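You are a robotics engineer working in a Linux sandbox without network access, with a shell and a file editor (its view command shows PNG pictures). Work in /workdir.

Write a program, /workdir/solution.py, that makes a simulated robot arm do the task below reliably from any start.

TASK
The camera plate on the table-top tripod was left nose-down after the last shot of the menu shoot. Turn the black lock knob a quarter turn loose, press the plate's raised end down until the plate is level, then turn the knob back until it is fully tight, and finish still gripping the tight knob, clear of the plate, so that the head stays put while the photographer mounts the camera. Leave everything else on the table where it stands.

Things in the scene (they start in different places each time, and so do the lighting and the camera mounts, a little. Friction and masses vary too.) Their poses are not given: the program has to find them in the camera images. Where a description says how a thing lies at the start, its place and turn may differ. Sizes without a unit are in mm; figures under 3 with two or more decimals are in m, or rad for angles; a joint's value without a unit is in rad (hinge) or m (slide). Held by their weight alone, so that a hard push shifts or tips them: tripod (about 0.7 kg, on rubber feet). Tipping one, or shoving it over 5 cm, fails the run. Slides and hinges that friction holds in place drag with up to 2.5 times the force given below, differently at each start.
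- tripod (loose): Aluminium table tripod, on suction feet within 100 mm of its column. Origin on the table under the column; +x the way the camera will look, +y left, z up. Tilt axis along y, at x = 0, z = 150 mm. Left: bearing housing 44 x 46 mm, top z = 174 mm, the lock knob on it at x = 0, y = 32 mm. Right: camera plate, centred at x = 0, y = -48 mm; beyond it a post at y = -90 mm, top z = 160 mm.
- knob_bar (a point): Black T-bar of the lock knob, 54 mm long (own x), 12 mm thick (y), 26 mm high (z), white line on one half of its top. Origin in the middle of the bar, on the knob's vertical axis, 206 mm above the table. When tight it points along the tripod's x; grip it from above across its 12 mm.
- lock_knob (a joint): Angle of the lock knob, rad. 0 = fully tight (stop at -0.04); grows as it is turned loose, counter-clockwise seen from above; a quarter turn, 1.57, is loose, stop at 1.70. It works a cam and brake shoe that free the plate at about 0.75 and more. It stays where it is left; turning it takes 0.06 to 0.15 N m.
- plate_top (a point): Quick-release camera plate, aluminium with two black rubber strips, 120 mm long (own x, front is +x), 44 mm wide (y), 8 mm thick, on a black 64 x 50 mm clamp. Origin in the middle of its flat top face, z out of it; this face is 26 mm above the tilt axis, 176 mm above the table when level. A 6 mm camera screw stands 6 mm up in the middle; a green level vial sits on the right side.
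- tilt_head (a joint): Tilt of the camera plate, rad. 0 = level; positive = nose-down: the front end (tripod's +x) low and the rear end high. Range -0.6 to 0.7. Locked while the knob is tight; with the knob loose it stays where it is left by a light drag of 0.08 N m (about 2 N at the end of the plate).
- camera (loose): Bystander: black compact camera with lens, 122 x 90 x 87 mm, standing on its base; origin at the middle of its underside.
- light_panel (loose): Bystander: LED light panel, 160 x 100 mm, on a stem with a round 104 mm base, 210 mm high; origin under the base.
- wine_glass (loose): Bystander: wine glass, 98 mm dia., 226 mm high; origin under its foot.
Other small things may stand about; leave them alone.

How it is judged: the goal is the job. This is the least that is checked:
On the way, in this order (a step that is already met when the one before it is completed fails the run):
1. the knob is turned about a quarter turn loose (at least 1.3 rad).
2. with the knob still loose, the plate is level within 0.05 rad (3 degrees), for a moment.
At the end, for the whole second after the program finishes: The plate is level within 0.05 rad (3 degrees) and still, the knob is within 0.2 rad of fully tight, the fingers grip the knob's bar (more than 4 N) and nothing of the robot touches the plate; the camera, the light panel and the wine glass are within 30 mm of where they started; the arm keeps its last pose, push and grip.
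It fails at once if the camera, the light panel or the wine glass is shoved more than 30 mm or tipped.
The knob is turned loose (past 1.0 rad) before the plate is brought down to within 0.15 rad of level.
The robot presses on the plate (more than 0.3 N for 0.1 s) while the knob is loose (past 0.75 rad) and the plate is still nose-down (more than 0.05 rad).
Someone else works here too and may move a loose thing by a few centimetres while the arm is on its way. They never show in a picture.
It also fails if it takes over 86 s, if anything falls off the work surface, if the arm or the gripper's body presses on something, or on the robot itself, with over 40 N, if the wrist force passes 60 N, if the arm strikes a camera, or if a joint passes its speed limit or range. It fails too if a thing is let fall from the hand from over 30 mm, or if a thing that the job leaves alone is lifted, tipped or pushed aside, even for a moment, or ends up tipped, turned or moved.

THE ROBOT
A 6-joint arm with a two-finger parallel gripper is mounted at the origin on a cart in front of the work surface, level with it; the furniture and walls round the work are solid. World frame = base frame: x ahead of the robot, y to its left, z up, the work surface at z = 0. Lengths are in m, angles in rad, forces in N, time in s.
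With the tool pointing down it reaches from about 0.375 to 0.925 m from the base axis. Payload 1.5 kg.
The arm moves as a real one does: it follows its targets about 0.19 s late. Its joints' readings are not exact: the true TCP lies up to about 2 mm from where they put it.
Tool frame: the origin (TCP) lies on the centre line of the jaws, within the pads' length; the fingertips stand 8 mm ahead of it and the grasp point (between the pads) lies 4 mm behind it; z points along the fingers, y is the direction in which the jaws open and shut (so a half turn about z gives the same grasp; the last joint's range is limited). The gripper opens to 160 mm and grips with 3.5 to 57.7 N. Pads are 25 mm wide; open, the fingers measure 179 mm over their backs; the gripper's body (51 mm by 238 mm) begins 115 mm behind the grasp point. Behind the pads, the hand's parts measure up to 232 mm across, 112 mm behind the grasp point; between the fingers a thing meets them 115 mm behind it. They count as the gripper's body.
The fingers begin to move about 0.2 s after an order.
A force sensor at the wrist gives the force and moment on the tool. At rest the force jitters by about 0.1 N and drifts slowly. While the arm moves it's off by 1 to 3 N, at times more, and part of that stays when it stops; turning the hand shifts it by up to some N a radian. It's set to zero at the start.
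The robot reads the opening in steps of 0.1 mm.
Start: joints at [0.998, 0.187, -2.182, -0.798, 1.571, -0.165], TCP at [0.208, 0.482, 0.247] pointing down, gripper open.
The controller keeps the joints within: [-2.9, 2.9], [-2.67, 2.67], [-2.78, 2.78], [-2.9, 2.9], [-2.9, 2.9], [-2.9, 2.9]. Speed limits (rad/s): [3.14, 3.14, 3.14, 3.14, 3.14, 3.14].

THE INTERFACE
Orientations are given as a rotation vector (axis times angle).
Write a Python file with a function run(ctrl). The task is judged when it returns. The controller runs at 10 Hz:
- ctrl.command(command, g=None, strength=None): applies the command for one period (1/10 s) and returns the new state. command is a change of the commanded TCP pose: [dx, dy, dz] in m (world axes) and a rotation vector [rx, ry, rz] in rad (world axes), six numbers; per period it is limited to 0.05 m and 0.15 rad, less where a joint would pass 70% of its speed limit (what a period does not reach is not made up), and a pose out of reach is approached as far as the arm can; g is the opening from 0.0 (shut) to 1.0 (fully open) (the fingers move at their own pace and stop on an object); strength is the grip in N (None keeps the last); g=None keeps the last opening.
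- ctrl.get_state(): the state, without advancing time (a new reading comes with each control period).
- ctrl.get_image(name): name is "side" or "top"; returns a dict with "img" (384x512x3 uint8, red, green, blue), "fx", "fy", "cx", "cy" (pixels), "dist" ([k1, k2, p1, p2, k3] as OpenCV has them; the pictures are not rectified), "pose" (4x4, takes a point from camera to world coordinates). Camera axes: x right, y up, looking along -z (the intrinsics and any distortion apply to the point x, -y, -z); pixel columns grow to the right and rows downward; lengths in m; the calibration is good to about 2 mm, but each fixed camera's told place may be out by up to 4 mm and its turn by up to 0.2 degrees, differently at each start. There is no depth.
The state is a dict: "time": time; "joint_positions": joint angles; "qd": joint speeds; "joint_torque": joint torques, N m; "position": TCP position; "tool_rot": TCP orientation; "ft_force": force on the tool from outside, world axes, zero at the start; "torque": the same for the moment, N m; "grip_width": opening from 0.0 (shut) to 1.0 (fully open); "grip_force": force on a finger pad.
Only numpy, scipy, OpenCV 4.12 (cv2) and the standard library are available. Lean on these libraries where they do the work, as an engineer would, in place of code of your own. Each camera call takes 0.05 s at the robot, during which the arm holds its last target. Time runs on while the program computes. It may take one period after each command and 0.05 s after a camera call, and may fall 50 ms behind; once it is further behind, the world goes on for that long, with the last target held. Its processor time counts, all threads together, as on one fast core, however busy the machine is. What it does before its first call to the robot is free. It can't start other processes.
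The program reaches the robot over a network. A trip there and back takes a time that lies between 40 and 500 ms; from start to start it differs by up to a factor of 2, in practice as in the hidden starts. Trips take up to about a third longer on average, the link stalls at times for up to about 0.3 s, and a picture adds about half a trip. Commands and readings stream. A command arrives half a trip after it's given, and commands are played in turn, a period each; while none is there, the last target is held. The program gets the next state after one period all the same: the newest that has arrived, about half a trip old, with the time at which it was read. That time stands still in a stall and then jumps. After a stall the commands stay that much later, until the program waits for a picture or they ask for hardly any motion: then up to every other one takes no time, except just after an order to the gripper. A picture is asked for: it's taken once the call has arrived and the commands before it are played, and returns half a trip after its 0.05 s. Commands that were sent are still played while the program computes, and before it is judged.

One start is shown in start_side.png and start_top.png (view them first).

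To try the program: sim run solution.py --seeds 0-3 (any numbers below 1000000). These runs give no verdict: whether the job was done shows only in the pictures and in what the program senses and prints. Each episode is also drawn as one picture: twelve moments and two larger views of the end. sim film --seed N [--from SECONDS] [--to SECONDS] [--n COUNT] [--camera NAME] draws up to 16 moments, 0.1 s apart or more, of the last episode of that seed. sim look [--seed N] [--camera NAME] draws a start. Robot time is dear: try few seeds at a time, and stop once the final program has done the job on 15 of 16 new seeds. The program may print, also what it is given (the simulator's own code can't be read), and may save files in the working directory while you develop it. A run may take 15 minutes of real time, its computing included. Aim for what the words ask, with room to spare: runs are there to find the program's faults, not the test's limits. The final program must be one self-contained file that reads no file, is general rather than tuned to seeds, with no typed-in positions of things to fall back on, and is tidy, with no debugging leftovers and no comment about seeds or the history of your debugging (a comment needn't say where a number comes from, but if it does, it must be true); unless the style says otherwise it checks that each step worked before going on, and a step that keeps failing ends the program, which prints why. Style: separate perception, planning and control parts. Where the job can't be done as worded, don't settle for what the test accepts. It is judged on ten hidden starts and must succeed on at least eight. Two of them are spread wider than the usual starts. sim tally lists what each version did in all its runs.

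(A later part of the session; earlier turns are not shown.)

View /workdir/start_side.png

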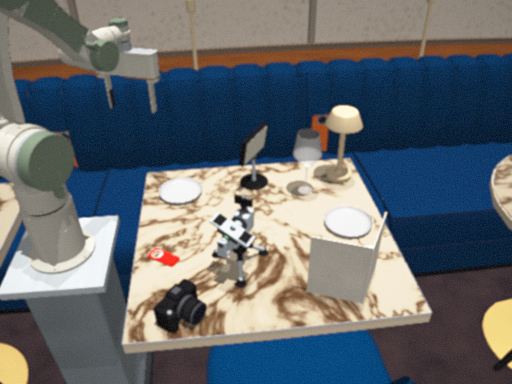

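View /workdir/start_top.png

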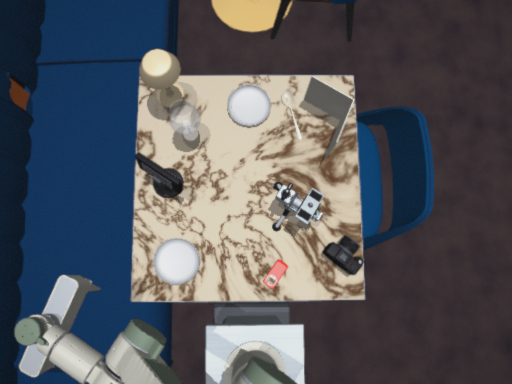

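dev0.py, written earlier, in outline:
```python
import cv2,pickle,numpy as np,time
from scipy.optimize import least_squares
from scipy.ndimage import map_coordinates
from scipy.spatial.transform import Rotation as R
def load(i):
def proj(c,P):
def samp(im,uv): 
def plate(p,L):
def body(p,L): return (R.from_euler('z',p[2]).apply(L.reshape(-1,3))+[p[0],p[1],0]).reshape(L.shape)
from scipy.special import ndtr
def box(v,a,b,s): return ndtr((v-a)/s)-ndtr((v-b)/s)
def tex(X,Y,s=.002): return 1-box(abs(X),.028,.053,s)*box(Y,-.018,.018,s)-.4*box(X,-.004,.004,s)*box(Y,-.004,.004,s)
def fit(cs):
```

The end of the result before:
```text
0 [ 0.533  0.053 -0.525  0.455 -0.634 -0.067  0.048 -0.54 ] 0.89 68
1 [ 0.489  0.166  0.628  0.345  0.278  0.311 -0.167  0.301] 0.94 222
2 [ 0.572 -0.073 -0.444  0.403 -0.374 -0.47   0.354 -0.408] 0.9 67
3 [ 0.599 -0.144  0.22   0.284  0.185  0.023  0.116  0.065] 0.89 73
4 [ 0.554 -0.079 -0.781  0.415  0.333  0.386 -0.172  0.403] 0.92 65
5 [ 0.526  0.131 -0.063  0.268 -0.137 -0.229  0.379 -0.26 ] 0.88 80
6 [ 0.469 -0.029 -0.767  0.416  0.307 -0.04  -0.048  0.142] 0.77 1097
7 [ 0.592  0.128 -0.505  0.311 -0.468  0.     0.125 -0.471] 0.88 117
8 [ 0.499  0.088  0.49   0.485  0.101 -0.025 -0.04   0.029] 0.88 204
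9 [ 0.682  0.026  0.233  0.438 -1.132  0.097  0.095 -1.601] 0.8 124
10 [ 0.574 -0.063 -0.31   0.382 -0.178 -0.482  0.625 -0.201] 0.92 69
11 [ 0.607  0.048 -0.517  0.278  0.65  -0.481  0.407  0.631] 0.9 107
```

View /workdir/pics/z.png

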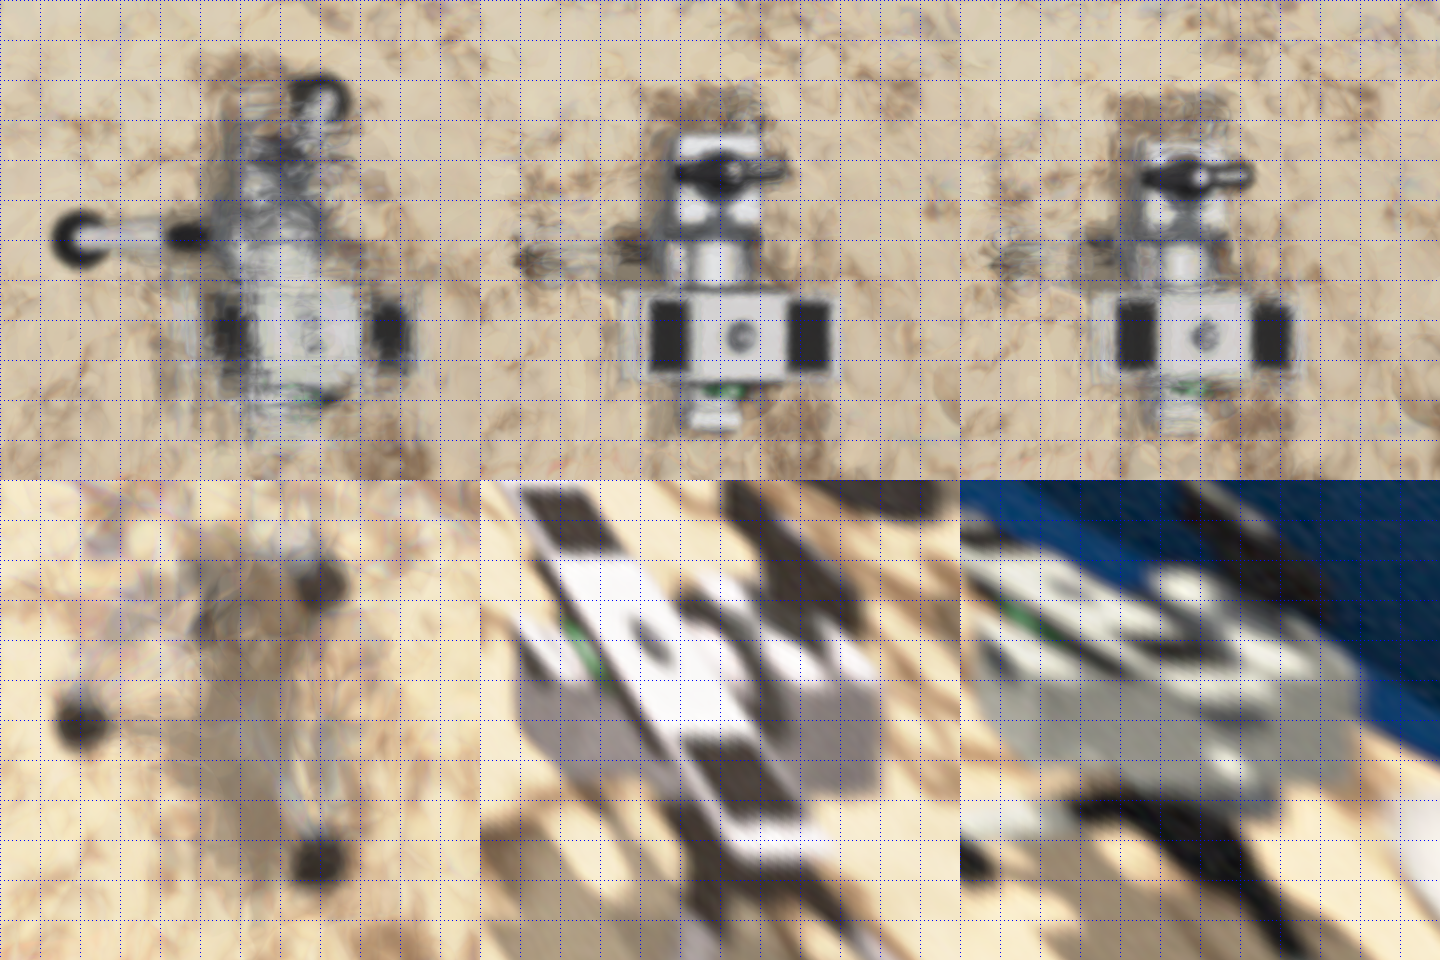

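```bash
cd /workdir; cat > perc.py <<'E'
import itertools
from dataclasses import dataclass, replace

import cv2
import numpy as np
from scipy.optimize import least_squares
from scipy.spatial.transform import Rotation

TILT_AXIS = np.array([0.0, 0.0, 0.150])
PLATE_FROM_AXIS = np.array([0.0, -0.048, 0.026])
KNOB_CENTRE = np.array([0.0, 0.032, 0.206])
BAR_LENGTH, BAR_THICKNESS, BAR_HEIGHT = 0.054, 0.012, 0.026
X, Y, YAW, TILT, KNOB = range(5)

def rot_z(a):
    c, s = np.cos(a), np.sin(a)
    return np.array([[c, -s, 0], [s, c, 0], [0, 0, 1]])
def rot_y(a):
    c, s = np.cos(a), np.sin(a)
    return np.array([[c, 0, s], [0, 1, 0], [-s, 0, c]])

BLACK, BRIGHT, GREY = (255, 0, 0), (0, 255, 0), (0, 0, 255)
def box(xs, ys, zs):
    return np.array(list(itertools.product(xs, ys, zs))) / 1000
def rod(a, b, radius):
    a, b = np.array(a, float), np.array(b, float)
    across = np.linalg.svd([b - a])[2][1:]
    t = np.linspace(0, 2 * np.pi, 12, endpoint=False)
    ring = radius * np.c_[np.cos(t), np.sin(t)] @ across
    return np.vstack([a + ring, b + ring]) / 1000
G=dict(fr=80,fs=13,fh=6,lz=10,lr=5.5,kr=36,kz=58,sr=7,hr=12,hz=85,hubr=17,hub0=75,bw=15,b0=105,b1=118,h0=110,dr=18,rr=23,r0=0,r1=8,pw=12,pt=6,c0=-20,stem=10,s0=28.5,s1=52.5,sw=17.5,scr=5,lw=1.2)
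def build(g):
    from types import SimpleNamespace
    g=SimpleNamespace(**g)
    stand=[]
    for a in np.radians([60,180,300]):
        R=rot_z(a).T
        stand+=[(rod((g.fr,0,0),(g.fr,0,g.fh),g.fs)@R,BLACK),(rod((g.fr,0,g.lz),(g.kr,0,g.kz),g.lr)@R,BRIGHT),(rod((g.kr,0,g.kz),(g.hr,0,g.hz),g.sr)@R,BLACK)]
    stand+=[(rod((0,0,g.hub0),(0,0,g.b0),g.hubr),BLACK),(box((-g.bw,g.bw),(-96,55),(g.b0,g.b1)),GREY)]
    housing=[(box((-22,22),(9,55),(g.h0,174)),GREY),(box((-22,22),(9,55),(174,)),BRIGHT),(rod((0,32,174),(0,32,193),g.stem),BLACK)]
    knob=[(box((-27,27),(-6,6),(-13,13)),BLACK),(box((3,25),(-g.lw,g.lw),(13,)),GREY)]
    drum=[(rod((0,g.r0,150),(0,g.r1,150),g.rr),BLACK),(rod((0,-24,150),(0,g.r0,150),g.dr),BRIGHT)]
    post=[(box((-g.pw,g.pw),(-90-g.pt,-90+g.pt),(g.b1,160)),GREY),(box((-g.pw,g.pw),(-90-g.pt,-90+g.pt),(160,)),BRIGHT)]
    plate=[(box((-32,32),(-25,25),(g.c0,-8)),BLACK),(box((-60,60),(-22,22),(-8,0)),GREY),(box((-60,60),(-22,22),(0,)),BRIGHT),
      (box((g.s0,g.s1),(-g.sw,g.sw),(0,)),BLACK),(box((-g.s0,-g.s1),(-g.sw,g.sw),(0,)),BLACK),(rod((0,0,0),(0,0,2),g.scr),GREY)]
    return [(f,v,s) for f,ps in (('body',stand),('body',housing),('body',drum),('body',post),('plate',plate),('knob',knob)) for v,s in ps]
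PARTS=build(G)

def frames(pose):
    turn, origin = rot_z(pose[YAW]), np.array([pose[X], pose[Y], 0.0])
    tilt = rot_y(pose[TILT])
    return {"body": (turn, origin),
            "plate": (turn @ tilt, origin + turn @ (TILT_AXIS + tilt @ PLATE_FROM_AXIS)),
            "knob": (turn @ rot_z(pose[KNOB]), origin + turn @ KNOB_CENTRE)}

class View:
    HALF=48; OVER=4
    def __init__(self, shot, shift=(0,0)):
        self.shot=shot
        self.red = shot["img"][..., 0].astype(np.float32)
        self.shift=np.array(shift,float)
    def project(self, P):
        c=self.shot
        q=(P-c['pose'][:3,3])@c['pose'][:3,:3]
        n=q[:,:2]/q[:,2:]*[-1,1]
        r2=(n*n).sum(1,keepdims=True)
        return n*(1+c['dist'][0]*r2)*[c['fx'],c['fy']]+[c['cx'],c['cy']]+self.shift
    def corner(self,pose):
        return np.round(self.project(np.array([[pose[X],pose[Y],.11]]))[0]).astype(int)-self.HALF
    def crop(self,corner,size):
        return cv2.getRectSubPix(self.red,(size,size),tuple(corner+(size-1)/2))
    def render(self,pose,corner,blur=.7,over=4):
        f=frames(pose);n=2*self.HALF
        uv=self.project(np.vstack([v@f[k][0].T+f[k][1] for k,v,_ in PARTS]))
        uv=np.round(((uv-corner+.5)*over-.5)*16).astype(np.int32)
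        im=np.zeros((n*over,n*over,3),np.uint8);i=0
        for _,v,s in PARTS:
            cv2.fillConvexPoly(im,cv2.convexHull(uv[i:i+len(v)]),s,cv2.LINE_8,4);i+=len(v)
        im=cv2.resize(im,(n,n),interpolation=cv2.INTER_AREA).astype(np.float32)/255
        return cv2.GaussianBlur(im,(0,0),blur)

class Patch:
    def __init__(self,view,pose,blur=0):
        self.view=view;self.corner=view.corner(pose)
        im=view.crop(self.corner,2*view.HALF)
        self.blur=np.hypot(.7,blur)
        cover=view.render(pose,self.corner)
        inside=cover.sum(2)
        out=(cv2.dilate(inside,np.ones((3,3)))<.2).astype(np.float32)
        self.bg=cv2.GaussianBlur(im*out,(0,0),2.5)/(cv2.GaussianBlur(out,(0,0),2.5)+1e-6)
        if blur: im=cv2.GaussianBlur(im,(0,0),blur)
        self.mask=out==0
        self.im=im
        cover=view.render(pose,self.corner,self.blur)[self.mask]
        self.obs=im[self.mask];self.back=self.bg[self.mask]
        self.levels=np.linalg.lstsq(cover,self.obs-(1-cover.sum(1))*self.back,rcond=None)[0]
        self.scale=self.obs.std()
    def residual(self,pose):
        c=self.view.render(pose,self.corner,self.blur)[self.mask]
        return (c@self.levels+(1-c.sum(1))*self.back-self.obs)/self.scale
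    def score(self,pose): return 1-np.mean(self.residual(pose)**2)

STEP=np.array([.001,.001,.02,.03,.1])
def refine(view_list,pose,free,shifts=False,blurs=(1.5,0)):
    pose=np.array(pose,float);n=len(free)
    for blur in blurs:
        patches=[Patch(v,pose,blur) for v in view_list]
        start=pose.copy();s0=[v.shift.copy() for v in view_list]
        def res(z):
            pose[free]=start[free]+z[:n]*STEP[free]
            r=[]
            if shifts:
                for i,v in enumerate(view_list):
                    v.shift=s0[i]+.35*z[n+2*i:n+2*i+2]; r.append(v.shift*.3)
            return np.concatenate([p.residual(pose) for p in patches]+r)
        def jac(z): return np.array([(res(z+e)-res(z-e))/2 for e in np.eye(len(z))]).T
        z=least_squares(res,np.zeros(n+2*len(view_list)*shifts),jac,loss='soft_l1',f_scale=.3,x_scale=5,max_nfev=6,ftol=1e-3).x
        res(z)
    return pose,[Patch(v,pose).score(pose) for v in view_list]
E
cat > dev2.py <<'E'
import perc,time,pickle,sys
from perc import *
from dev0 import load
cv2.setNumThreads(1)
ps=np.load('data/ps.npy');ps[6,:4]=[.59,.06,-.25,.45]
D=[];
for i in range(12):
    if i==6: continue
    vs=[View(c) for c in load(i)];t=time.time()
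    p,s=refine(vs,[*ps[i,:4],0],[0,1,2,3],True,(1.5,0,0));print(i,p.round(3),np.round(s,2),vs[0].shift.round(1),vs[1].shift.round(1),round(time.time()-t,2));D.append((vs,p))
g=dict(G);keys=list(g)
for it in range(3):
    P=[(Patch(v,p),p) for vs,p in D for v in vs];g0=np.array([g[k] for k in keys],float)
    def res(z):
        perc.PARTS=build(dict(zip(keys,g0+z)));return np.concatenate([a.residual(p) for a,p in P]+[z*.3])
    z=least_squares(res,g0*0,lambda z:np.array([(res(z+e)-res(z-e))/2 for e in np.eye(len(z))]).T,loss='soft_l1',f_scale=.3,x_scale=3,max_nfev=5).x
    res(z);g=dict(zip(keys,(g0+z).round(1).tolist()));print(g)
    D2=[]
    for vs,p in D:
        p,s=refine(vs,p,[0,1,2,3],True,(0,0));D2.append((vs,p))
        if it==2: print(p.round(3),np.round(s,2),vs[0].shift.round(1),vs[1].shift.round(1),Patch(vs[0],p).levels.round(),Patch(vs[1],p).levels.round())
    D=D2
rows=[]
for vs,p in D[:8]:
    r=[]
    for v in vs:
        a=Patch(v,p);c=v.render(p,a.corner);r+=[a.im,c@a.levels+(1-c.sum(2))*a.bg]
    rows.append(np.hstack(r))
cv2.imwrite('pics/z.png',cv2.resize(np.hstack([np.vstack(rows[:4]),np.vstack(rows[4:])]),None,fx=2.5,fy=2.5,interpolation=cv2.INTER_CUBIC).clip(0,255).astype('u1'))
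E
OMP_NUM_THREADS=1 python3 dev2.py
```

View /workdir/pics/z.png

```text
0 [ 0.532  0.055 -0.526  0.466  0.   ] [0.72 0.7 ] [-0.6  0.2] [ 1.1 -0.7] 0.36
1 [0.491 0.176 0.635 0.329 0.   ] [0.74 0.73] [0.6 2.8] [2.9 1.6] 0.34
2 [ 0.575 -0.075 -0.444  0.414  0.   ] [0.7  0.69] [-1.5 -1.3] [-0.3  0.6] 0.27
3 [ 0.606 -0.116  0.216  0.269  0.   ] [0.7  0.62] [-0.8  7.4] [9.4 2.3] 0.43
4 [ 0.551 -0.073 -0.777  0.418  0.   ] [0.7  0.75] [1.8 2.1] [ 1.8 -0.2] 0.37
5 [ 0.518  0.135 -0.06   0.304  0.   ] [0.65 0.75] [2.5 0.2] [ 1.9 -2.5] 0.53
7 [ 0.583  0.13  -0.504  0.348  0.   ] [0.64 0.74] [1.9 0.2] [ 0.9 -3. ] 0.4
8 [0.501 0.092 0.494 0.477 0.   ] [0.69 0.73] [0.2 1.5] [1.2 0.8] 0.39
9 [0.681 0.036 0.23  0.443 0.   ] [0.61 0.75] [-0.9  1.3] [ 3.3 -1.9] 0.46
10 [ 0.572 -0.06  -0.317  0.393  0.   ] [0.77 0.72] [ 0.8 -0.1] [ 1.8 -1. ] 0.43
11 [ 0.608  0.054 -0.501  0.297  0.   ] [0.7  0.71] [0.8 0.1] [2.4 1.7] 0.43
{'fr': 80.2, 'fs': 14.2, 'fh': 4.9, 'lz': 18.1, 'lr': 4.3, 'kr': 38.8, 'kz': 49.3, 'sr': 7.8, 'hr': 4.6, 'hz': 78.7, 'hubr': 19.0, 'hub0': 46.3, 'bw': 18.2, 'b0': 112.3, 'b1': 120.3, 'h0': 111.2, 'dr': 12.8, 'rr': 22.9, 'r0': 0.2, 'r1': 5.3, 'pw': 11.2, 'pt': 6.7, 'c0': -16.0, 'stem': 12.3, 's0': 29.1, 's1': 51.6, 'sw': 17.9, 'scr': 6.9, 'lw': 2.7}
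{'fr': 80.2, 'fs': 14.3, 'fh': 4.5, 'lz': 19.0, 'lr': 4.0, 'kr': 39.7, 'kz': 49.6, 'sr': 7.6, 'hr': 4.1, 'hz': 77.2, 'hubr': 20.9, 'hub0': 58.4, 'bw': 19.0, 'b0': 113.2, 'b1': 121.7, 'h0': 111.2, 'dr': 11.4, 'rr': 22.9, 'r0': 0.3, 'r1': 4.9, 'pw': 11.4, 'pt': 6.4, 'c0': -15.7, 'stem': 12.6, 's0': 28.8, 's1': 51.6, 'sw': 18.0, 'scr': 7.4, 'lw': 2.9}
{'fr': 80.2, 'fs': 14.3, 'fh': 4.6, 'lz': 19.0, 'lr': 3.8, 'kr': 39.9, 'kz': 49.9, 'sr': 7.5, 'hr': 4.1, 'hz': 76.7, 'hubr': 21.3, 'hub0': 58.3, 'bw': 19.0, 'b0': 113.3, 'b1': 123.0, 'h0': 112.2, 'dr': 11.1, 'rr': 22.8, 'r0': 0.4, 'r1': 4.9, 'pw': 11.4, 'pt': 6.3, 'c0': -15.6, 'stem': 12.7, 's0': 28.6, 's1': 51.5, 'sw': 18.0, 'scr': 7.6, 'lw': 2.9}
[ 0.53   0.055 -0.529  0.459  0.   ] [0.84 0.76] [0.2 0.1] [ 0.9 -1.5] [ 62. 241. 169.] [ 46. 207. 140.]
[0.492 0.177 0.634 0.313 0.   ] [0.84 0.81] [0.5 3. ] [3.  1.6] [ 55. 231. 157.] [ 41. 185. 132.]
[ 0.571 -0.071 -0.444  0.407  0.   ] [0.84 0.74] [ 0.1 -0.5] [ 0.9 -0.9] [ 52. 215. 138.] [ 47. 184. 124.]
[ 0.609 -0.122  0.215  0.25   0.   ] [0.79 0.73] [-2.2  5.7] [7.2 3.1] [ 62. 227. 142.] [ 49. 191. 109.]
[ 0.549 -0.072 -0.781  0.412  0.   ] [0.84 0.8 ] [2.4 2.2] [ 2.1 -0.9] [ 83. 243. 158.] [ 44. 217. 149.]
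[ 0.517  0.132 -0.063  0.292  0.   ] [0.78 0.8 ] [ 2.7 -0.5] [ 0.9 -3.1] [ 47. 234. 133.] [ 43. 212. 148.]
[ 0.585  0.13  -0.508  0.327  0.   ] [0.79 0.81] [1.4 0.2] [ 0.8 -2.7] [ 66. 221. 127.] [ 36. 184. 103.]
[0.502 0.089 0.495 0.466 0.   ] [0.8  0.79] [-0.1  0.9] [0.1 0.9] [ 81. 231. 166.] [ 47. 221. 141.]
[0.681 0.032 0.236 0.428 0.   ] [0.72 0.84] [-1.1  0.7] [ 2.1 -1.8] [ 83. 228. 144.] [ 48. 213. 117.]
[ 0.574 -0.065 -0.317  0.378  0.   ] [0.87 0.8 ] [-0.1 -1.3] [ 0.1 -0.4] [128. 243. 200.] [ 68. 210. 155.]
[ 0.61   0.052 -0.507  0.281  0.   ] [0.82 0.77] [ 0.2 -0.2] [1.9 2. ] [ 91. 239. 179.] [ 46. 188. 109.]
```

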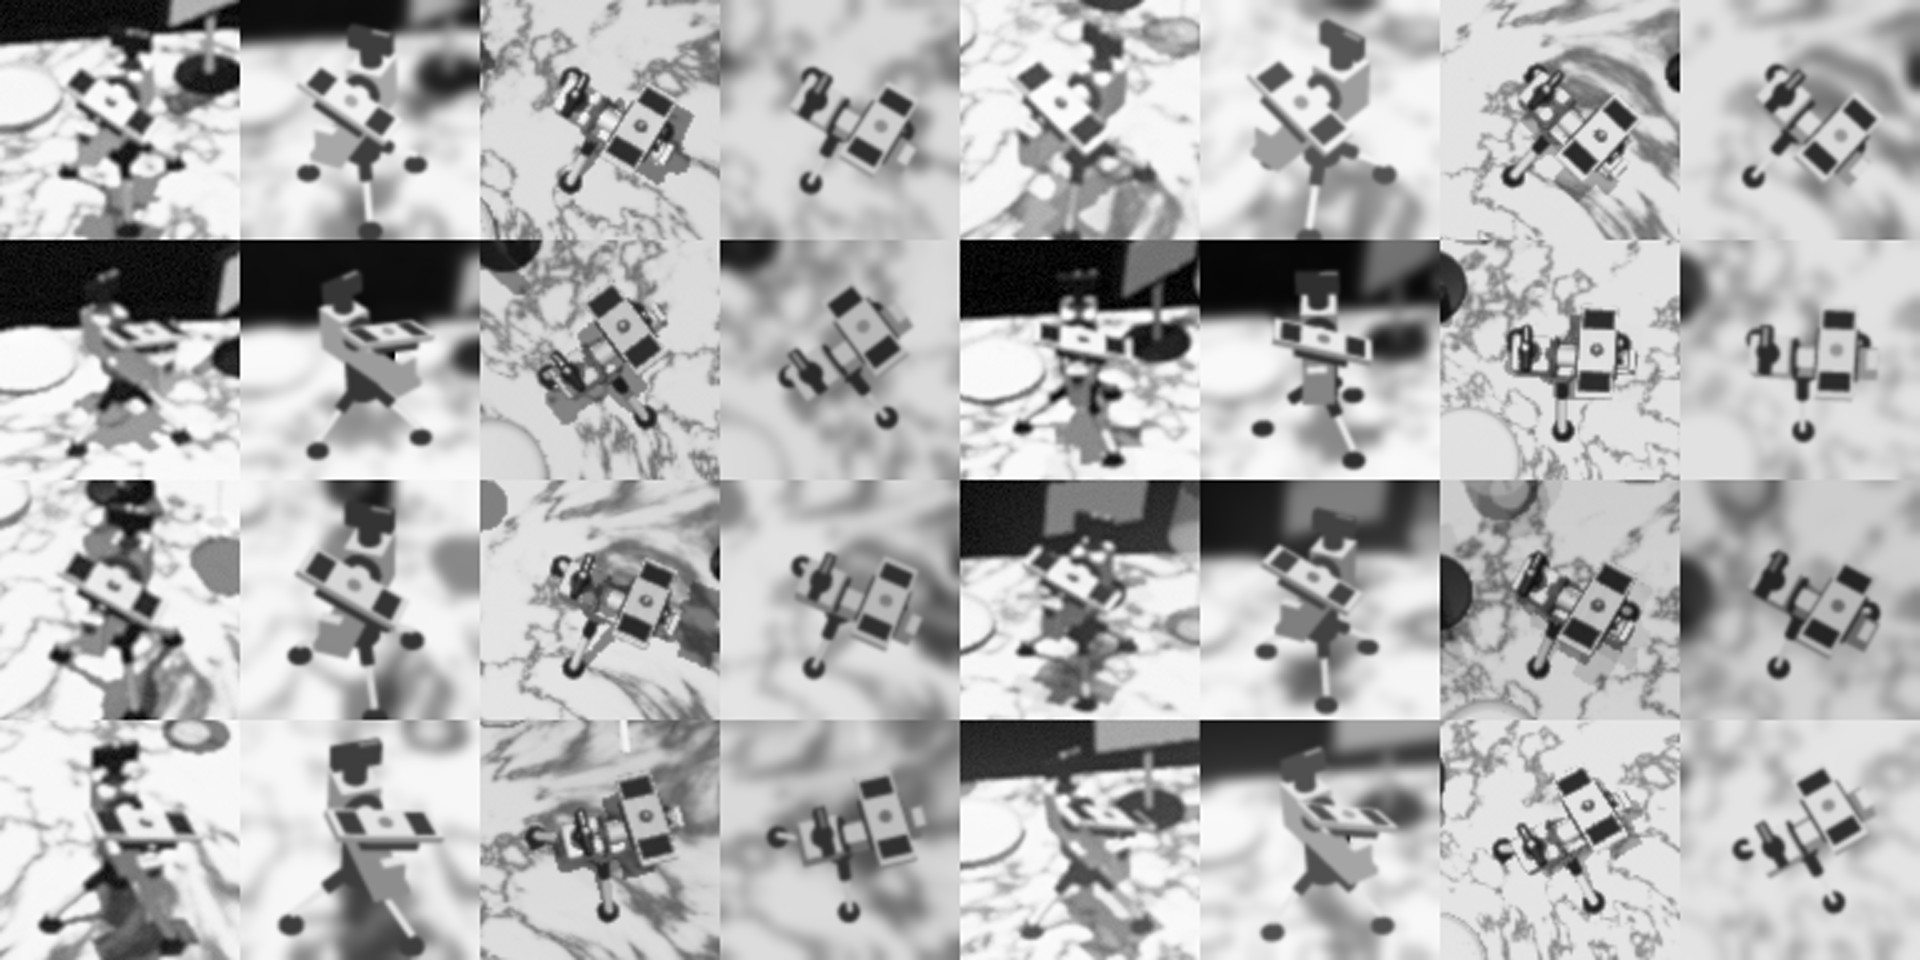

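```bash
cd /workdir; cat > solution.py <<'E'
"""Level the camera plate of a table tripod: loosen the knob, press the plate level, tighten.

Perception  fits a rendered model of the tripod to the camera pictures.
Planning    turns the tripod's pose into hand poses and paths.
Control     moves the arm, and feels for the knob and for the level plate.
Task        runs the steps in order and checks each one.
"""
import itertools

import cv2
import numpy as np
from scipy.optimize import least_squares
from scipy.spatial.transform import Rotation

cv2.setNumThreads(1)

# The tripod, in its own frame (m).
TILT_AXIS = np.array([0.0, 0.0, 0.150])
PLATE_FROM_AXIS = np.array([0.0, -0.048, 0.026])
KNOB_CENTRE = np.array([0.0, 0.032, 0.206])
BAR_LENGTH, BAR_THICKNESS = 0.054, 0.012
QUARTER_TURN = np.pi / 2

# The robot.
PERIOD = 0.1
FULL_OPENING = 0.160
TIP_AHEAD = 0.008
FINGER_THICKNESS = 0.0095
REACH = (0.375, 0.925)

# A tripod pose is an array with these entries.
X, Y, YAW, TILT, KNOB = range(5)


class StepFailed(Exception):
    """A step did not work; the message says why."""


def rot_y(angle):
    return cv2.Rodrigues(np.array([0.0, angle, 0.0]))[0]


def rot_z(angle):
    return cv2.Rodrigues(np.array([0.0, 0.0, angle]))[0]


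def wrap(angle):
    return (angle + np.pi) % (2 * np.pi) - np.pi


def frames(pose):
    """World rotation and origin of each rigid part of the tripod."""
    turn, tilt = rot_z(pose[YAW]), rot_y(pose[TILT])
    origin = np.array([pose[X], pose[Y], 0.0])
    return {
        "stand": (turn, origin),
        "plate": (turn @ tilt, origin + turn @ (TILT_AXIS + tilt @ PLATE_FROM_AXIS)),
        "knob": (turn @ rot_z(pose[KNOB]), origin + turn @ KNOB_CENTRE),
    }


# ---------------------------------------------------------------------------------------------
# Perception
# ---------------------------------------------------------------------------------------------

BLACK, BRIGHT, GREY = (255, 0, 0), (0, 255, 0), (0, 0, 255)  # one render channel per shade
NOMINAL_SHADES = np.float32([50, 220, 140])
NOMINAL_TABLE = 200
WINDOW = 112  # side of the square of pixels that holds the tripod
FIT_STEP = np.array([0.001, 0.001, 0.02, 0.03, 0.1])
MIN_FIT = 0.5  # share of the picture's variance that the model has to explain


def box(xs, ys, zs):
    """Corners of a box given in mm."""
    return np.array(list(itertools.product(xs, ys, zs))) / 1000


def rod(start, end, radius):
    """Rim points of a cylinder given in mm."""
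    start, end = np.array(start, float), np.array(end, float)
    angles = np.linspace(0, 2 * np.pi, 12, endpoint=False)
    ring = radius * np.c_[np.cos(angles), np.sin(angles)] @ np.linalg.svd([end - start])[2][1:]
    return np.vstack([start + ring, end + ring]) / 1000


def tripod_solids():
    """Convex solids (frame, points, shade), in the order in which they are painted.

    Sizes that the task does not give were measured in the camera pictures.
    """
    leg = [(rod((80, 0, 0), (80, 0, 5), 14), BLACK),
           (rod((80, 0, 17), (40, 0, 50), 4), BRIGHT),
           (rod((40, 0, 50), (5, 0, 78), 7.5), BLACK)]
    stand = [(points @ rot_z(a).T, shade) for a in np.radians([60, 180, 300])
             for points, shade in leg]
    stand += [(rod((0, 0, 60), (0, 0, 113), 20), BLACK),  # hub
              (box((-19, 19), (-96, 55), (113, 122)), GREY),  # yoke
              (box((-22, 22), (9, 55), (112, 174)), GREY),  # housing
              (box((-22, 22), (9, 55), (174,)), BRIGHT),
              (rod((0, 32, 174), (0, 32, 193), 12.5), BLACK),  # knob stem
              (rod((0, 0, 150), (0, 5, 150), 23), BLACK),  # brake
              (rod((0, -24, 150), (0, 0, 150), 12), BRIGHT),  # axle
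              (box((-11, 11), (-96, -84), (122, 160)), GREY),  # post
              (box((-11, 11), (-96, -84), (160,)), BRIGHT)]
    plate = [(box((-32, 32), (-25, 25), (-16, -8)), BLACK),  # clamp
             (box((-60, 60), (-22, 22), (-8, 0)), GREY),
             (box((-60, 60), (-22, 22), (0,)), BRIGHT),
             (box((28.5, 51.5), (-18, 18), (0,)), BLACK),  # rubber strips
             (box((-51.5, -28.5), (-18, 18), (0,)), BLACK),
             (rod((0, 0, 0), (0, 0, 2), 7.5), GREY)]  # screw and its seat
    knob = [(box((-27, 27), (-6, 6), (-13, 13)), BLACK),
            (box((3, 25), (-3, 3), (13,)), GREY)]  # white line
    groups = {"stand": stand, "plate": plate, "knob": knob}
    return [(name, points, shade) for name, group in groups.items() for points, shade in group]


SOLIDS = tripod_solids()


class View:
    """A calibrated picture. Its red channel is used: the table's veins are faintest there."""

    def __init__(self, shot):
        self.red = shot["img"][..., 0].astype(np.float32)
        self.matrix = np.array([[shot["fx"], 0, shot["cx"]], [0, shot["fy"], shot["cy"]], [0, 0, 1]])
        self.dist = np.asarray(shot["dist"], float)
        pose = np.asarray(shot["pose"], float)
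        self.axes, self.origin = pose[:3, :3] * [1, -1, -1], pose[:3, 3]

    def project(self, points):
        local = (np.atleast_2d(points) - self.origin) @ self.axes
        return cv2.projectPoints(local, np.zeros(3), np.zeros(3), self.matrix, self.dist)[0][:, 0]

    def point_at_height(self, pixel, height):
        flat = cv2.undistortPoints(np.array([[pixel]], float), self.matrix, self.dist)[0, 0]
        ray = self.axes @ [*flat, 1.0]
        return self.origin + ray * (height - self.origin[2]) / ray[2]

    def window(self, pose):
        """Top left pixel of the window round the tripod."""
        return np.round(self.project([pose[X], pose[Y], 0.1])[0]) - WINDOW // 2

    def crop(self, corner, size):
        return cv2.getRectSubPix(self.red, (size, size), tuple(corner + (size - 1) / 2))

    def render(self, pose, corner, blur=0.7, oversample=4):
        """How much of each pixel of the window each shade covers."""
        placed = frames(pose)
        pixels = self.project(np.vstack([points @ placed[name][0].T + placed[name][1]
                                         for name, points, _ in SOLIDS]))
        pixels = np.round(((pixels - corner + 0.5) * oversample - 0.5) * 16).astype(np.int32)
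        canvas = np.zeros((WINDOW * oversample, WINDOW * oversample, 3), np.uint8)
        first = 0
        for _, points, shade in SOLIDS:
            outline = cv2.convexHull(pixels[first:first + len(points)])
            cv2.fillConvexPoly(canvas, outline, shade, cv2.LINE_8, 4)
            first += len(points)
        cover = cv2.resize(canvas, (WINDOW, WINDOW), interpolation=cv2.INTER_AREA)
        return cv2.GaussianBlur(cover.astype(np.float32) / 255, (0, 0), blur)


class Comparison:
    """Model against picture near one pose; shades and background come from the picture."""

    def __init__(self, view, pose, blur=0.0):
        self.view, self.corner, self.blur = view, view.window(pose), np.hypot(0.7, blur)
        picture = view.crop(self.corner, WINDOW)
        self.mask = cv2.dilate(view.render(pose, self.corner).sum(2), np.ones((3, 3))) > 0.2
        outside = (~self.mask).astype(np.float32)
        background = (cv2.GaussianBlur(picture * outside, (0, 0), 2.5)
                      / (cv2.GaussianBlur(outside, (0, 0), 2.5) + 1e-6))
        if blur:
            picture = cv2.GaussianBlur(picture, (0, 0), blur)
        self.seen, self.background = picture[self.mask], background[self.mask]
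        self.contrast = self.seen.std() + 1.0
        self.shades = np.linalg.lstsq(*self._terms(pose), rcond=None)[0]

    def _terms(self, pose):
        cover = self.view.render(pose, self.corner, self.blur)[self.mask]
        return cover, self.seen - (1 - cover.sum(1)) * self.background

    def residual(self, pose):
        cover, foreground = self._terms(pose)
        return (cover @ self.shades - foreground) / self.contrast


def refine(view, pose, free):
    """Fit the free entries of a pose to the picture. Returns the pose and the fit's quality."""
    steps = np.diag(FIT_STEP)[free]
    for blur in (1.5, 0.0):
        compare = Comparison(view, pose, blur).residual

        def residual(z):
            return compare(pose + z @ steps)

        def jacobian(z):
            return np.array([residual(z + e) - residual(z - e) for e in np.eye(len(z))]).T / 2

        fit = least_squares(residual, np.zeros(len(free)), jacobian, loss="soft_l1",
                            f_scale=0.3, x_scale=5.0, ftol=2e-3, max_nfev=6)
        pose = pose + fit.x @ steps
    return pose, 1 - np.mean(Comparison(view, pose).residual(pose) ** 2)


def match(view, pose, radius):
    """Slide the rendered pose over the picture by up to `radius` pixels. Returns (score, pose)."""
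    corner = view.window(pose)
    cover = view.render(pose, corner, blur=1.2, oversample=2)
    template = cover @ NOMINAL_SHADES + (1 - cover.sum(2)) * NOMINAL_TABLE
    mask = (cover.sum(2) > 0.3).astype(np.float32)
    region = cv2.GaussianBlur(view.crop(corner - radius, WINDOW + 2 * radius), (0, 0), 1.0)
    scores = cv2.matchTemplate(region, template, cv2.TM_CCOEFF_NORMED, mask=mask)
    scores[~(np.abs(scores) <= 1)] = 0  # featureless regions divide by zero
    _, score, _, peak = cv2.minMaxLoc(scores)
    pixel = view.project(TILT_AXIS + [pose[X], pose[Y], 0])[0] + peak - radius
    return score, np.r_[view.point_at_height(pixel, TILT_AXIS[2])[:2], pose[YAW:]]


def best_fit(view, guesses, radius, free, keep):
    """Match all the guesses, refine the `keep` best and return the winner with its quality."""
    matches = sorted((match(view, guess, radius) for guess in guesses), key=lambda m: -m[0])
    return max((refine(view, pose, free) for _, pose in matches[:keep]), key=lambda f: f[1])


class Tracker:
    """Keeps the tripod's pose. The arm hides it from above, so the side camera follows it."""

    def __init__(self, ctrl):
        self.ctrl = ctrl
        self.pose = None
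        self.side_error = np.zeros(5)  # what the side camera reports, less the true pose

    def find(self):
        """Search all of the arm's reach from above, and confirm the find from the side."""
        top, side = View(self.ctrl.get_image("top")), View(self.ctrl.get_image("side"))
        guesses = [np.array([x, y, yaw, 0.4, 0.0])
                   for x in np.linspace(REACH[0] + 0.1, REACH[1] - 0.15, 2)
                   for y in np.linspace(-0.25, 0.25, 3)
                   for yaw in np.linspace(-np.pi, np.pi, 30, endpoint=False)]
        above, top_fit = best_fit(top, guesses, 54, [X, Y, YAW, TILT], keep=3)
        guesses = [np.r_[above[:TILT], tilt, 0.0] for tilt in np.arange(0.1, 0.75, 0.1)]
        beside, side_fit = best_fit(side, guesses, 6, [X, Y, TILT], keep=1)
        above, top_fit = refine(top, np.r_[above[:TILT], beside[TILT:]], [X, Y, YAW])
        if min(top_fit, side_fit) < MIN_FIT:
            raise StepFailed(f"no tripod in the pictures (fits {top_fit:.2f}, {side_fit:.2f})")
        self.pose = np.r_[(above[:2] + beside[:2]) / 2, above[YAW], beside[TILT], 0.0]
        self.side_error = refine(side, beside, [X, Y, YAW, TILT])[0] - self.pose
        self.side_error[TILT] = 0.0

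    def update(self):
        """Look again from the side. Returns how far the knob has moved."""
        side = View(self.ctrl.get_image("side"))
        guesses = [self.pose + self.side_error + [0, 0, turn, 0, 0]
                   for turn in np.linspace(-0.45, 0.45, 7)]
        seen, fit = best_fit(side, guesses, 32, [X, Y, YAW, TILT], keep=1)
        if fit < MIN_FIT:
            raise StepFailed(f"lost sight of the tripod (fit {fit:.2f})")
        before, self.pose = self.pose, seen - self.side_error
        return np.linalg.norm(knob_position(self.pose) - knob_position(before))

    def shift(self, offset):
        """Take in a correction of the position that was found by touch."""
        self.pose[:2] += offset[:2]
        self.side_error[:2] -= offset[:2]


# ---------------------------------------------------------------------------------------------
# Planning
# ---------------------------------------------------------------------------------------------

TRAVEL_HEIGHT = 0.32
HOVER_HEIGHT = 0.240  # fingertips just above the knob, the tripod's highest part
PRESS_ARM = 0.050  # from the middle of the plate to the fingers' outer edges
PRESS_Y = -0.040  # on the column's side of the plate, where a push tips the tripod least
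PRESS_OPENING = 2 * (PRESS_ARM - FINGER_THICKNESS)


def tool_rotation(heading):
    """The tool pointing down, with its x axis at `heading`."""
    return Rotation.from_euler("xz", [np.pi, heading])


def jaw_axis(heading):
    return np.array([-np.sin(heading), np.cos(heading), 0.0])


def knob_position(pose):
    return frames(pose)["knob"][1]


def at_height(position, height):
    return np.r_[position[:2], height]


def wrist_flip(pose, position, heading, wrist_angle):
    """Half turns to add to the tripod's yaw so that the last joint works mid-range."""
    swing = np.arctan2(pose[Y], pose[X]) - np.arctan2(position[1], position[0])
    centred = heading + wrist_angle + swing
    return np.pi * np.round((centred - pose[YAW] - QUARTER_TURN / 2) / np.pi)


def press_position(pose, tilt):
    """TCP position at which the rear finger rests on the plate at the given tilt.

    The finger follows one spot of the plate round the tilt axis, so it does not scrape. The jaws
    are spread along the plate: the front finger meets it just as it comes level, and stops it.
    """
    spot = TILT_AXIS + rot_y(tilt) @ [-PRESS_ARM, PRESS_Y, PLATE_FROM_AXIS[2]]
    turn, origin = frames(pose)["stand"]
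    return origin + turn @ (spot + [PRESS_ARM, 0.0, TIP_AHEAD])


def line(start, end):
    return lambda s: start + s * (end - start)


def swing(start, end):
    """Path round the robot's base that climbs to the travel height and comes down at the end."""
    polar = line(*(np.array([np.hypot(*p[:2]), np.arctan2(p[1], p[0])]) for p in (start, end)))

    def path(s):
        radius, bearing = polar(s)
        return np.array([radius * np.cos(bearing), radius * np.sin(bearing),
                         start[2] + s * (end[2] - start[2])])
    return path


# ---------------------------------------------------------------------------------------------
# Control
# ---------------------------------------------------------------------------------------------

LIGHT_GRIP, FIRM_GRIP = 5.0, 30.0
TOUCH_FORCE = 0.45
BUMP_FORCE = 8.0


class Arm:
    """Keeps the tool pointing down, and steers its position and heading."""

    def __init__(self, ctrl):
        self.ctrl = ctrl
        self.state = ctrl.get_state()
        self.target = np.array(self.state["position"])
        self.rotation = Rotation.from_rotvec(self.state["tool_rot"])
        tool_x = self.rotation.apply([1, 0, 0])
        self.heading = np.arctan2(tool_x[1], tool_x[0])

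    @property
    def width(self):
        return self.state["grip_width"] * FULL_OPENING

    def step(self, position=None, heading=None, opening=None, strength=None):
        """One control period towards the given targets."""
        position = self.target if position is None else position
        heading = self.heading if heading is None else heading
        rotation = tool_rotation(heading)
        change = np.r_[position - self.target, (rotation * self.rotation.inv()).as_rotvec()]
        self.target, self.heading, self.rotation = position, heading, rotation
        g = None if opening is None else float(np.clip(opening / FULL_OPENING, 0, 1))
        self.state = self.ctrl.command(change, g, strength)

    def readings(self, count):
        """Hold still and return this many fresh states."""
        states = []
        while len(states) < count:
            before = self.state["time"]
            self.step()
            if self.state["time"] > before:
                states.append(self.state)
        return states

    def wrench(self, count=3):
        """Mean force and moment at the wrist while holding still."""
        return np.mean([np.r_[s["ft_force"], s["torque"]] for s in self.readings(count)], axis=0)

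    def error(self):
        """Target less measured pose, as position and rotation vector."""
        measured = Rotation.from_rotvec(self.state["tool_rot"])
        return self.target - self.state["position"], (self.rotation * measured.inv()).as_rotvec()

    def settle(self):
        for _ in range(20):
            self.readings(1)
            offset, twist = self.error()
            if np.linalg.norm(offset) < 0.0005 and np.linalg.norm(twist) < 0.005:
                return
        print("unsettled", offset, twist)

    def follow(self, path, duration, heading=None, opening=None, limit=None):
        """Run along path(0..1) with a smooth start and stop."""
        start_force, start_heading = self.state["ft_force"], self.heading
        turn = 0.0 if heading is None else heading - start_heading
        count = int(np.ceil(max(duration, 0.3) / PERIOD))
        for i in range(1, count + 1):
            s = (1 - np.cos(np.pi * i / count)) / 2
            self.step(path(s), start_heading + s * turn, opening if i == 1 else None)
            if limit and np.linalg.norm(self.state["ft_force"] - start_force) > limit:
                raise StepFailed("the hand met more resistance than expected")

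    def move(self, position=None, heading=None, opening=None, speed=0.08, rate=0.8, limit=None):
        position = self.target if position is None else position
        turn = 0.0 if heading is None else abs(heading - self.heading)
        duration = max(np.linalg.norm(position - self.target) / speed, turn / rate)
        self.follow(line(self.target, position), duration, heading, opening, limit)

    def open_to(self, opening):
        self.step(opening=opening)
        for _ in range(30):
            if abs(self.width - opening) < 0.0015:
                return
            self.readings(1)
        raise StepFailed("the fingers did not reach their opening")

    def feel_centre(self, size, gap):
        """Creep the jaws shut on a thing `size` wide. Returns how far off their middle it is."""
        self.open_to(size + 2 * gap)
        axis, rest = jaw_axis(self.heading), self.wrench(4)[:3]
        opening, free_width = size + 2 * gap, self.width
        for _ in range(80):
            opening = max(opening - 0.0005, size - 0.002)
            self.step(opening=opening, strength=LIGHT_GRIP)
            push = (self.state["ft_force"] - rest) @ axis
            if abs(push) > TOUCH_FORCE:
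                return axis * np.sign(push) * max((free_width + self.width) / 2 - size, 0) / 2
            if self.width < size + 0.0005:
                return np.zeros(3)
            free_width = self.width
        raise StepFailed("the fingers stopped before they reached the knob")


# ---------------------------------------------------------------------------------------------
# Task
# ---------------------------------------------------------------------------------------------

def mark(arm, *a):
    print(round(arm.state["time"], 1), *a)


def run(ctrl):
    np.set_printoptions(precision=4, suppress=True)
    arm, tr = Arm(ctrl), Tracker(ctrl)
    tr.find()
    flip = wrist_flip(tr.pose, arm.target, arm.heading, arm.state["joint_positions"][5])
    arm.move(at_height(arm.target, TRAVEL_HEIGHT), opening=BAR_LENGTH + 0.026, speed=0.12)
    mark(arm, "found", tr.pose, tr.side_error)
    H = lambda k: tr.pose[YAW] + flip + k
    arm.follow(swing(arm.target, at_height(knob_position(tr.pose), TRAVEL_HEIGHT)), 3.0, H(QUARTER_TURN))
    arm.move(at_height(arm.target, HOVER_HEIGHT))
    arm.settle()
    mark(arm, "hover", tr.update(), tr.pose)
    arm.move(at_height(knob_position(tr.pose), HOVER_HEIGHT), H(QUARTER_TURN))
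    arm.move(knob_position(tr.pose), speed=0.03, limit=BUMP_FORCE)
    arm.settle()
    off = arm.feel_centre(BAR_LENGTH, 0.008); tr.shift(off); mark(arm, "along", off)
    arm.move(knob_position(tr.pose), opening=0.08)
    arm.open_to(0.08)
    arm.move(heading=H(0)); arm.settle()
    off = arm.feel_centre(BAR_THICKNESS, 0.008); tr.shift(off); mark(arm, "across", off)
    arm.move(knob_position(tr.pose), opening=0.02); arm.settle()
    arm.step(opening=0, strength=FIRM_GRIP); arm.readings(10); mark(arm, "grip", arm.width, arm.state["grip_force"])
    arm.move(heading=H(QUARTER_TURN), rate=0.5); arm.settle(); mark(arm, "turned")
    arm.open_to(0.036)
    arm.move(at_height(arm.target, HOVER_HEIGHT)); arm.settle()
    tr.pose[KNOB] = QUARTER_TURN
    mark(arm, "look", tr.update(), tr.pose)
    t0 = tr.pose[TILT] + 0.15
    arm.move(at_height(press_position(tr.pose, t0), HOVER_HEIGHT), H(QUARTER_TURN), PRESS_OPENING)
    arm.move(press_position(tr.pose, t0)); arm.settle()
    rest = arm.wrench(); mark(arm, "press")
    arm.follow(lambda s: press_position(tr.pose, t0 + s * (0.06 - t0)), 4.0, limit=12); arm.settle()
    for i in range(14):
        w = arm.wrench(3) - rest
        mark(arm, arm.target[2], arm.state["position"][2], w)
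        if w[2] > 8: break
        arm.step(arm.target - [0, 0, 0.0005]); arm.readings(4)
    arm.move(at_height(arm.target, HOVER_HEIGHT), speed=0.05)
    arm.move(at_height(knob_position(tr.pose), HOVER_HEIGHT), opening=0.036); arm.settle()
    tr.pose[TILT] = 0
    mark(arm, "look", tr.update(), tr.pose)
    arm.move(knob_position(tr.pose), speed=0.03, limit=BUMP_FORCE); arm.settle()
    off = arm.feel_centre(BAR_THICKNESS, 0.004); tr.shift(off); mark(arm, "across", off)
    arm.move(knob_position(tr.pose), opening=0.02); arm.settle()
    arm.step(opening=0, strength=FIRM_GRIP); arm.readings(10); mark(arm, "grip", arm.width, arm.state["grip_force"])
    arm.move(heading=H(0.05), rate=0.5)
    arm.move(heading=H(-0.08), rate=0.06); arm.settle()
    tr.pose[KNOB] = 0
    mark(arm, "look", tr.update(), tr.pose)
E
cat > mk.sh <<'E'
#!/bin/bash
# solution + recorder
cat solution.py > logged.py; cat >> logged.py <<'P'

_run = run
class _Rec:
    def __init__(s, c): s.c=c; s.log=[]; s.ims=[]
    def get_state(s): return s.c.get_state()
    def command(s, d, g=None, strength=None):
        r=s.c.command(d,g,strength); s.log.append((np.array(d),g,r)); return r
    def get_image(s,n):
        r=s.c.get_image(n); s.ims.append((n,len(s.log),r)); return r
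def run(ctrl):
    import pickle,time
    r=_Rec(ctrl)
    try: _run(r)
    finally: pickle.dump((r.log,r.ims),open('data/log_%d.pkl'%int(time.time()*1000),'wb'))
P
E
chmod +x mk.sh
cat > dev3.py <<'E'
import os;os.environ['OMP_NUM_THREADS']='1'
import pickle,time
from solution import *
np.set_printoptions(precision=4, suppress=True)
class C:
    def __init__(s,i): s.d=pickle.load(open(f'data/s{i}.pkl','rb'));s.k=0
    def get_image(s,n): return s.d[n][s.k]
for i in range(12):
    c=C(i);t=Tracker(c);t0=time.process_time();t.find();t1=time.process_time();p=t.pose.copy();c.k=1
    t.pose+=[.03,-.03,.2,0,0];t.update();print(i,p,t.side_error[:3],t.pose-p,round(t1-t0,2),round(time.process_time()-t1,2))
E
python3 dev3.py
```

```text
0 [ 0.5329  0.0533 -0.5354  0.4629  0.    ] [-0.0022  0.0011  0.0115] [ 0.     -0.0001 -0.0002 -0.0044  0.    ] 2.32 0.12
1 [0.4895 0.1638 0.6378 0.3112 0.    ] [ 0.0028 -0.004  -0.0006] [-0.     -0.0001  0.0002  0.0076  0.    ] 2.09 0.12
2 [ 0.5726 -0.0716 -0.4449  0.4115  0.    ] [-0.0011  0.0025  0.0012] [0.     0.0001 0.     0.0024 0.    ] 1.92 0.11
3 [ 0.5994 -0.144   0.2252  0.251   0.    ] [ 0.0007  0.0001 -0.0042] [-0.     -0.0002 -0.0007  0.0116  0.    ] 2.28 0.15
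4 [ 0.5536 -0.0797 -0.7805  0.4022  0.    ] [ 0.0017 -0.0016 -0.0001] [-0.      0.0002 -0.0005  0.0018  0.    ] 2.42 0.14
5 [ 0.5257  0.1316 -0.0646  0.2933  0.    ] [-0.0004  0.0024  0.002 ] [ 0.0002 -0.0001 -0.0015 -0.0029  0.    ] 2.28 0.12
6 [ 0.6306  0.0655 -0.3069  0.4934  0.    ] [ 0.0019  0.0031 -0.0117] [-0.0001 -0.      0.0003 -0.0015  0.    ] 2.04 0.11
7 [ 0.591   0.1285 -0.5084  0.3366  0.    ] [-0.0018  0.0007 -0.0018] [ 0.0003 -0.0001 -0.007  -0.0064  0.    ] 2.26 0.11
8 [0.5    0.0866 0.5002 0.4668 0.    ] [ 0.0015 -0.0015 -0.0168] [ 0.0001 -0.0004  0.0005  0.0018  0.    ] 2.16 0.13
9 [0.682  0.027  0.2372 0.4284 0.    ] [-0.0046  0.0016 -0.0043] [ 0.0002 -0.0001 -0.0011 -0.0033  0.    ] 2.25 0.13
10 [ 0.5749 -0.0627 -0.3187  0.3796  0.    ] [-0.0006  0.0028  0.0012] [-0.     -0.0002 -0.0005 -0.0033  0.    ] 2.21 0.14
11 [ 0.6071  0.0497 -0.5087  0.2709  0.    ] [0.003  0.0033 0.0068] [ 0.0001 -0.0001 -0.0016  0.0004  0.    ] 2.26 0.12
```

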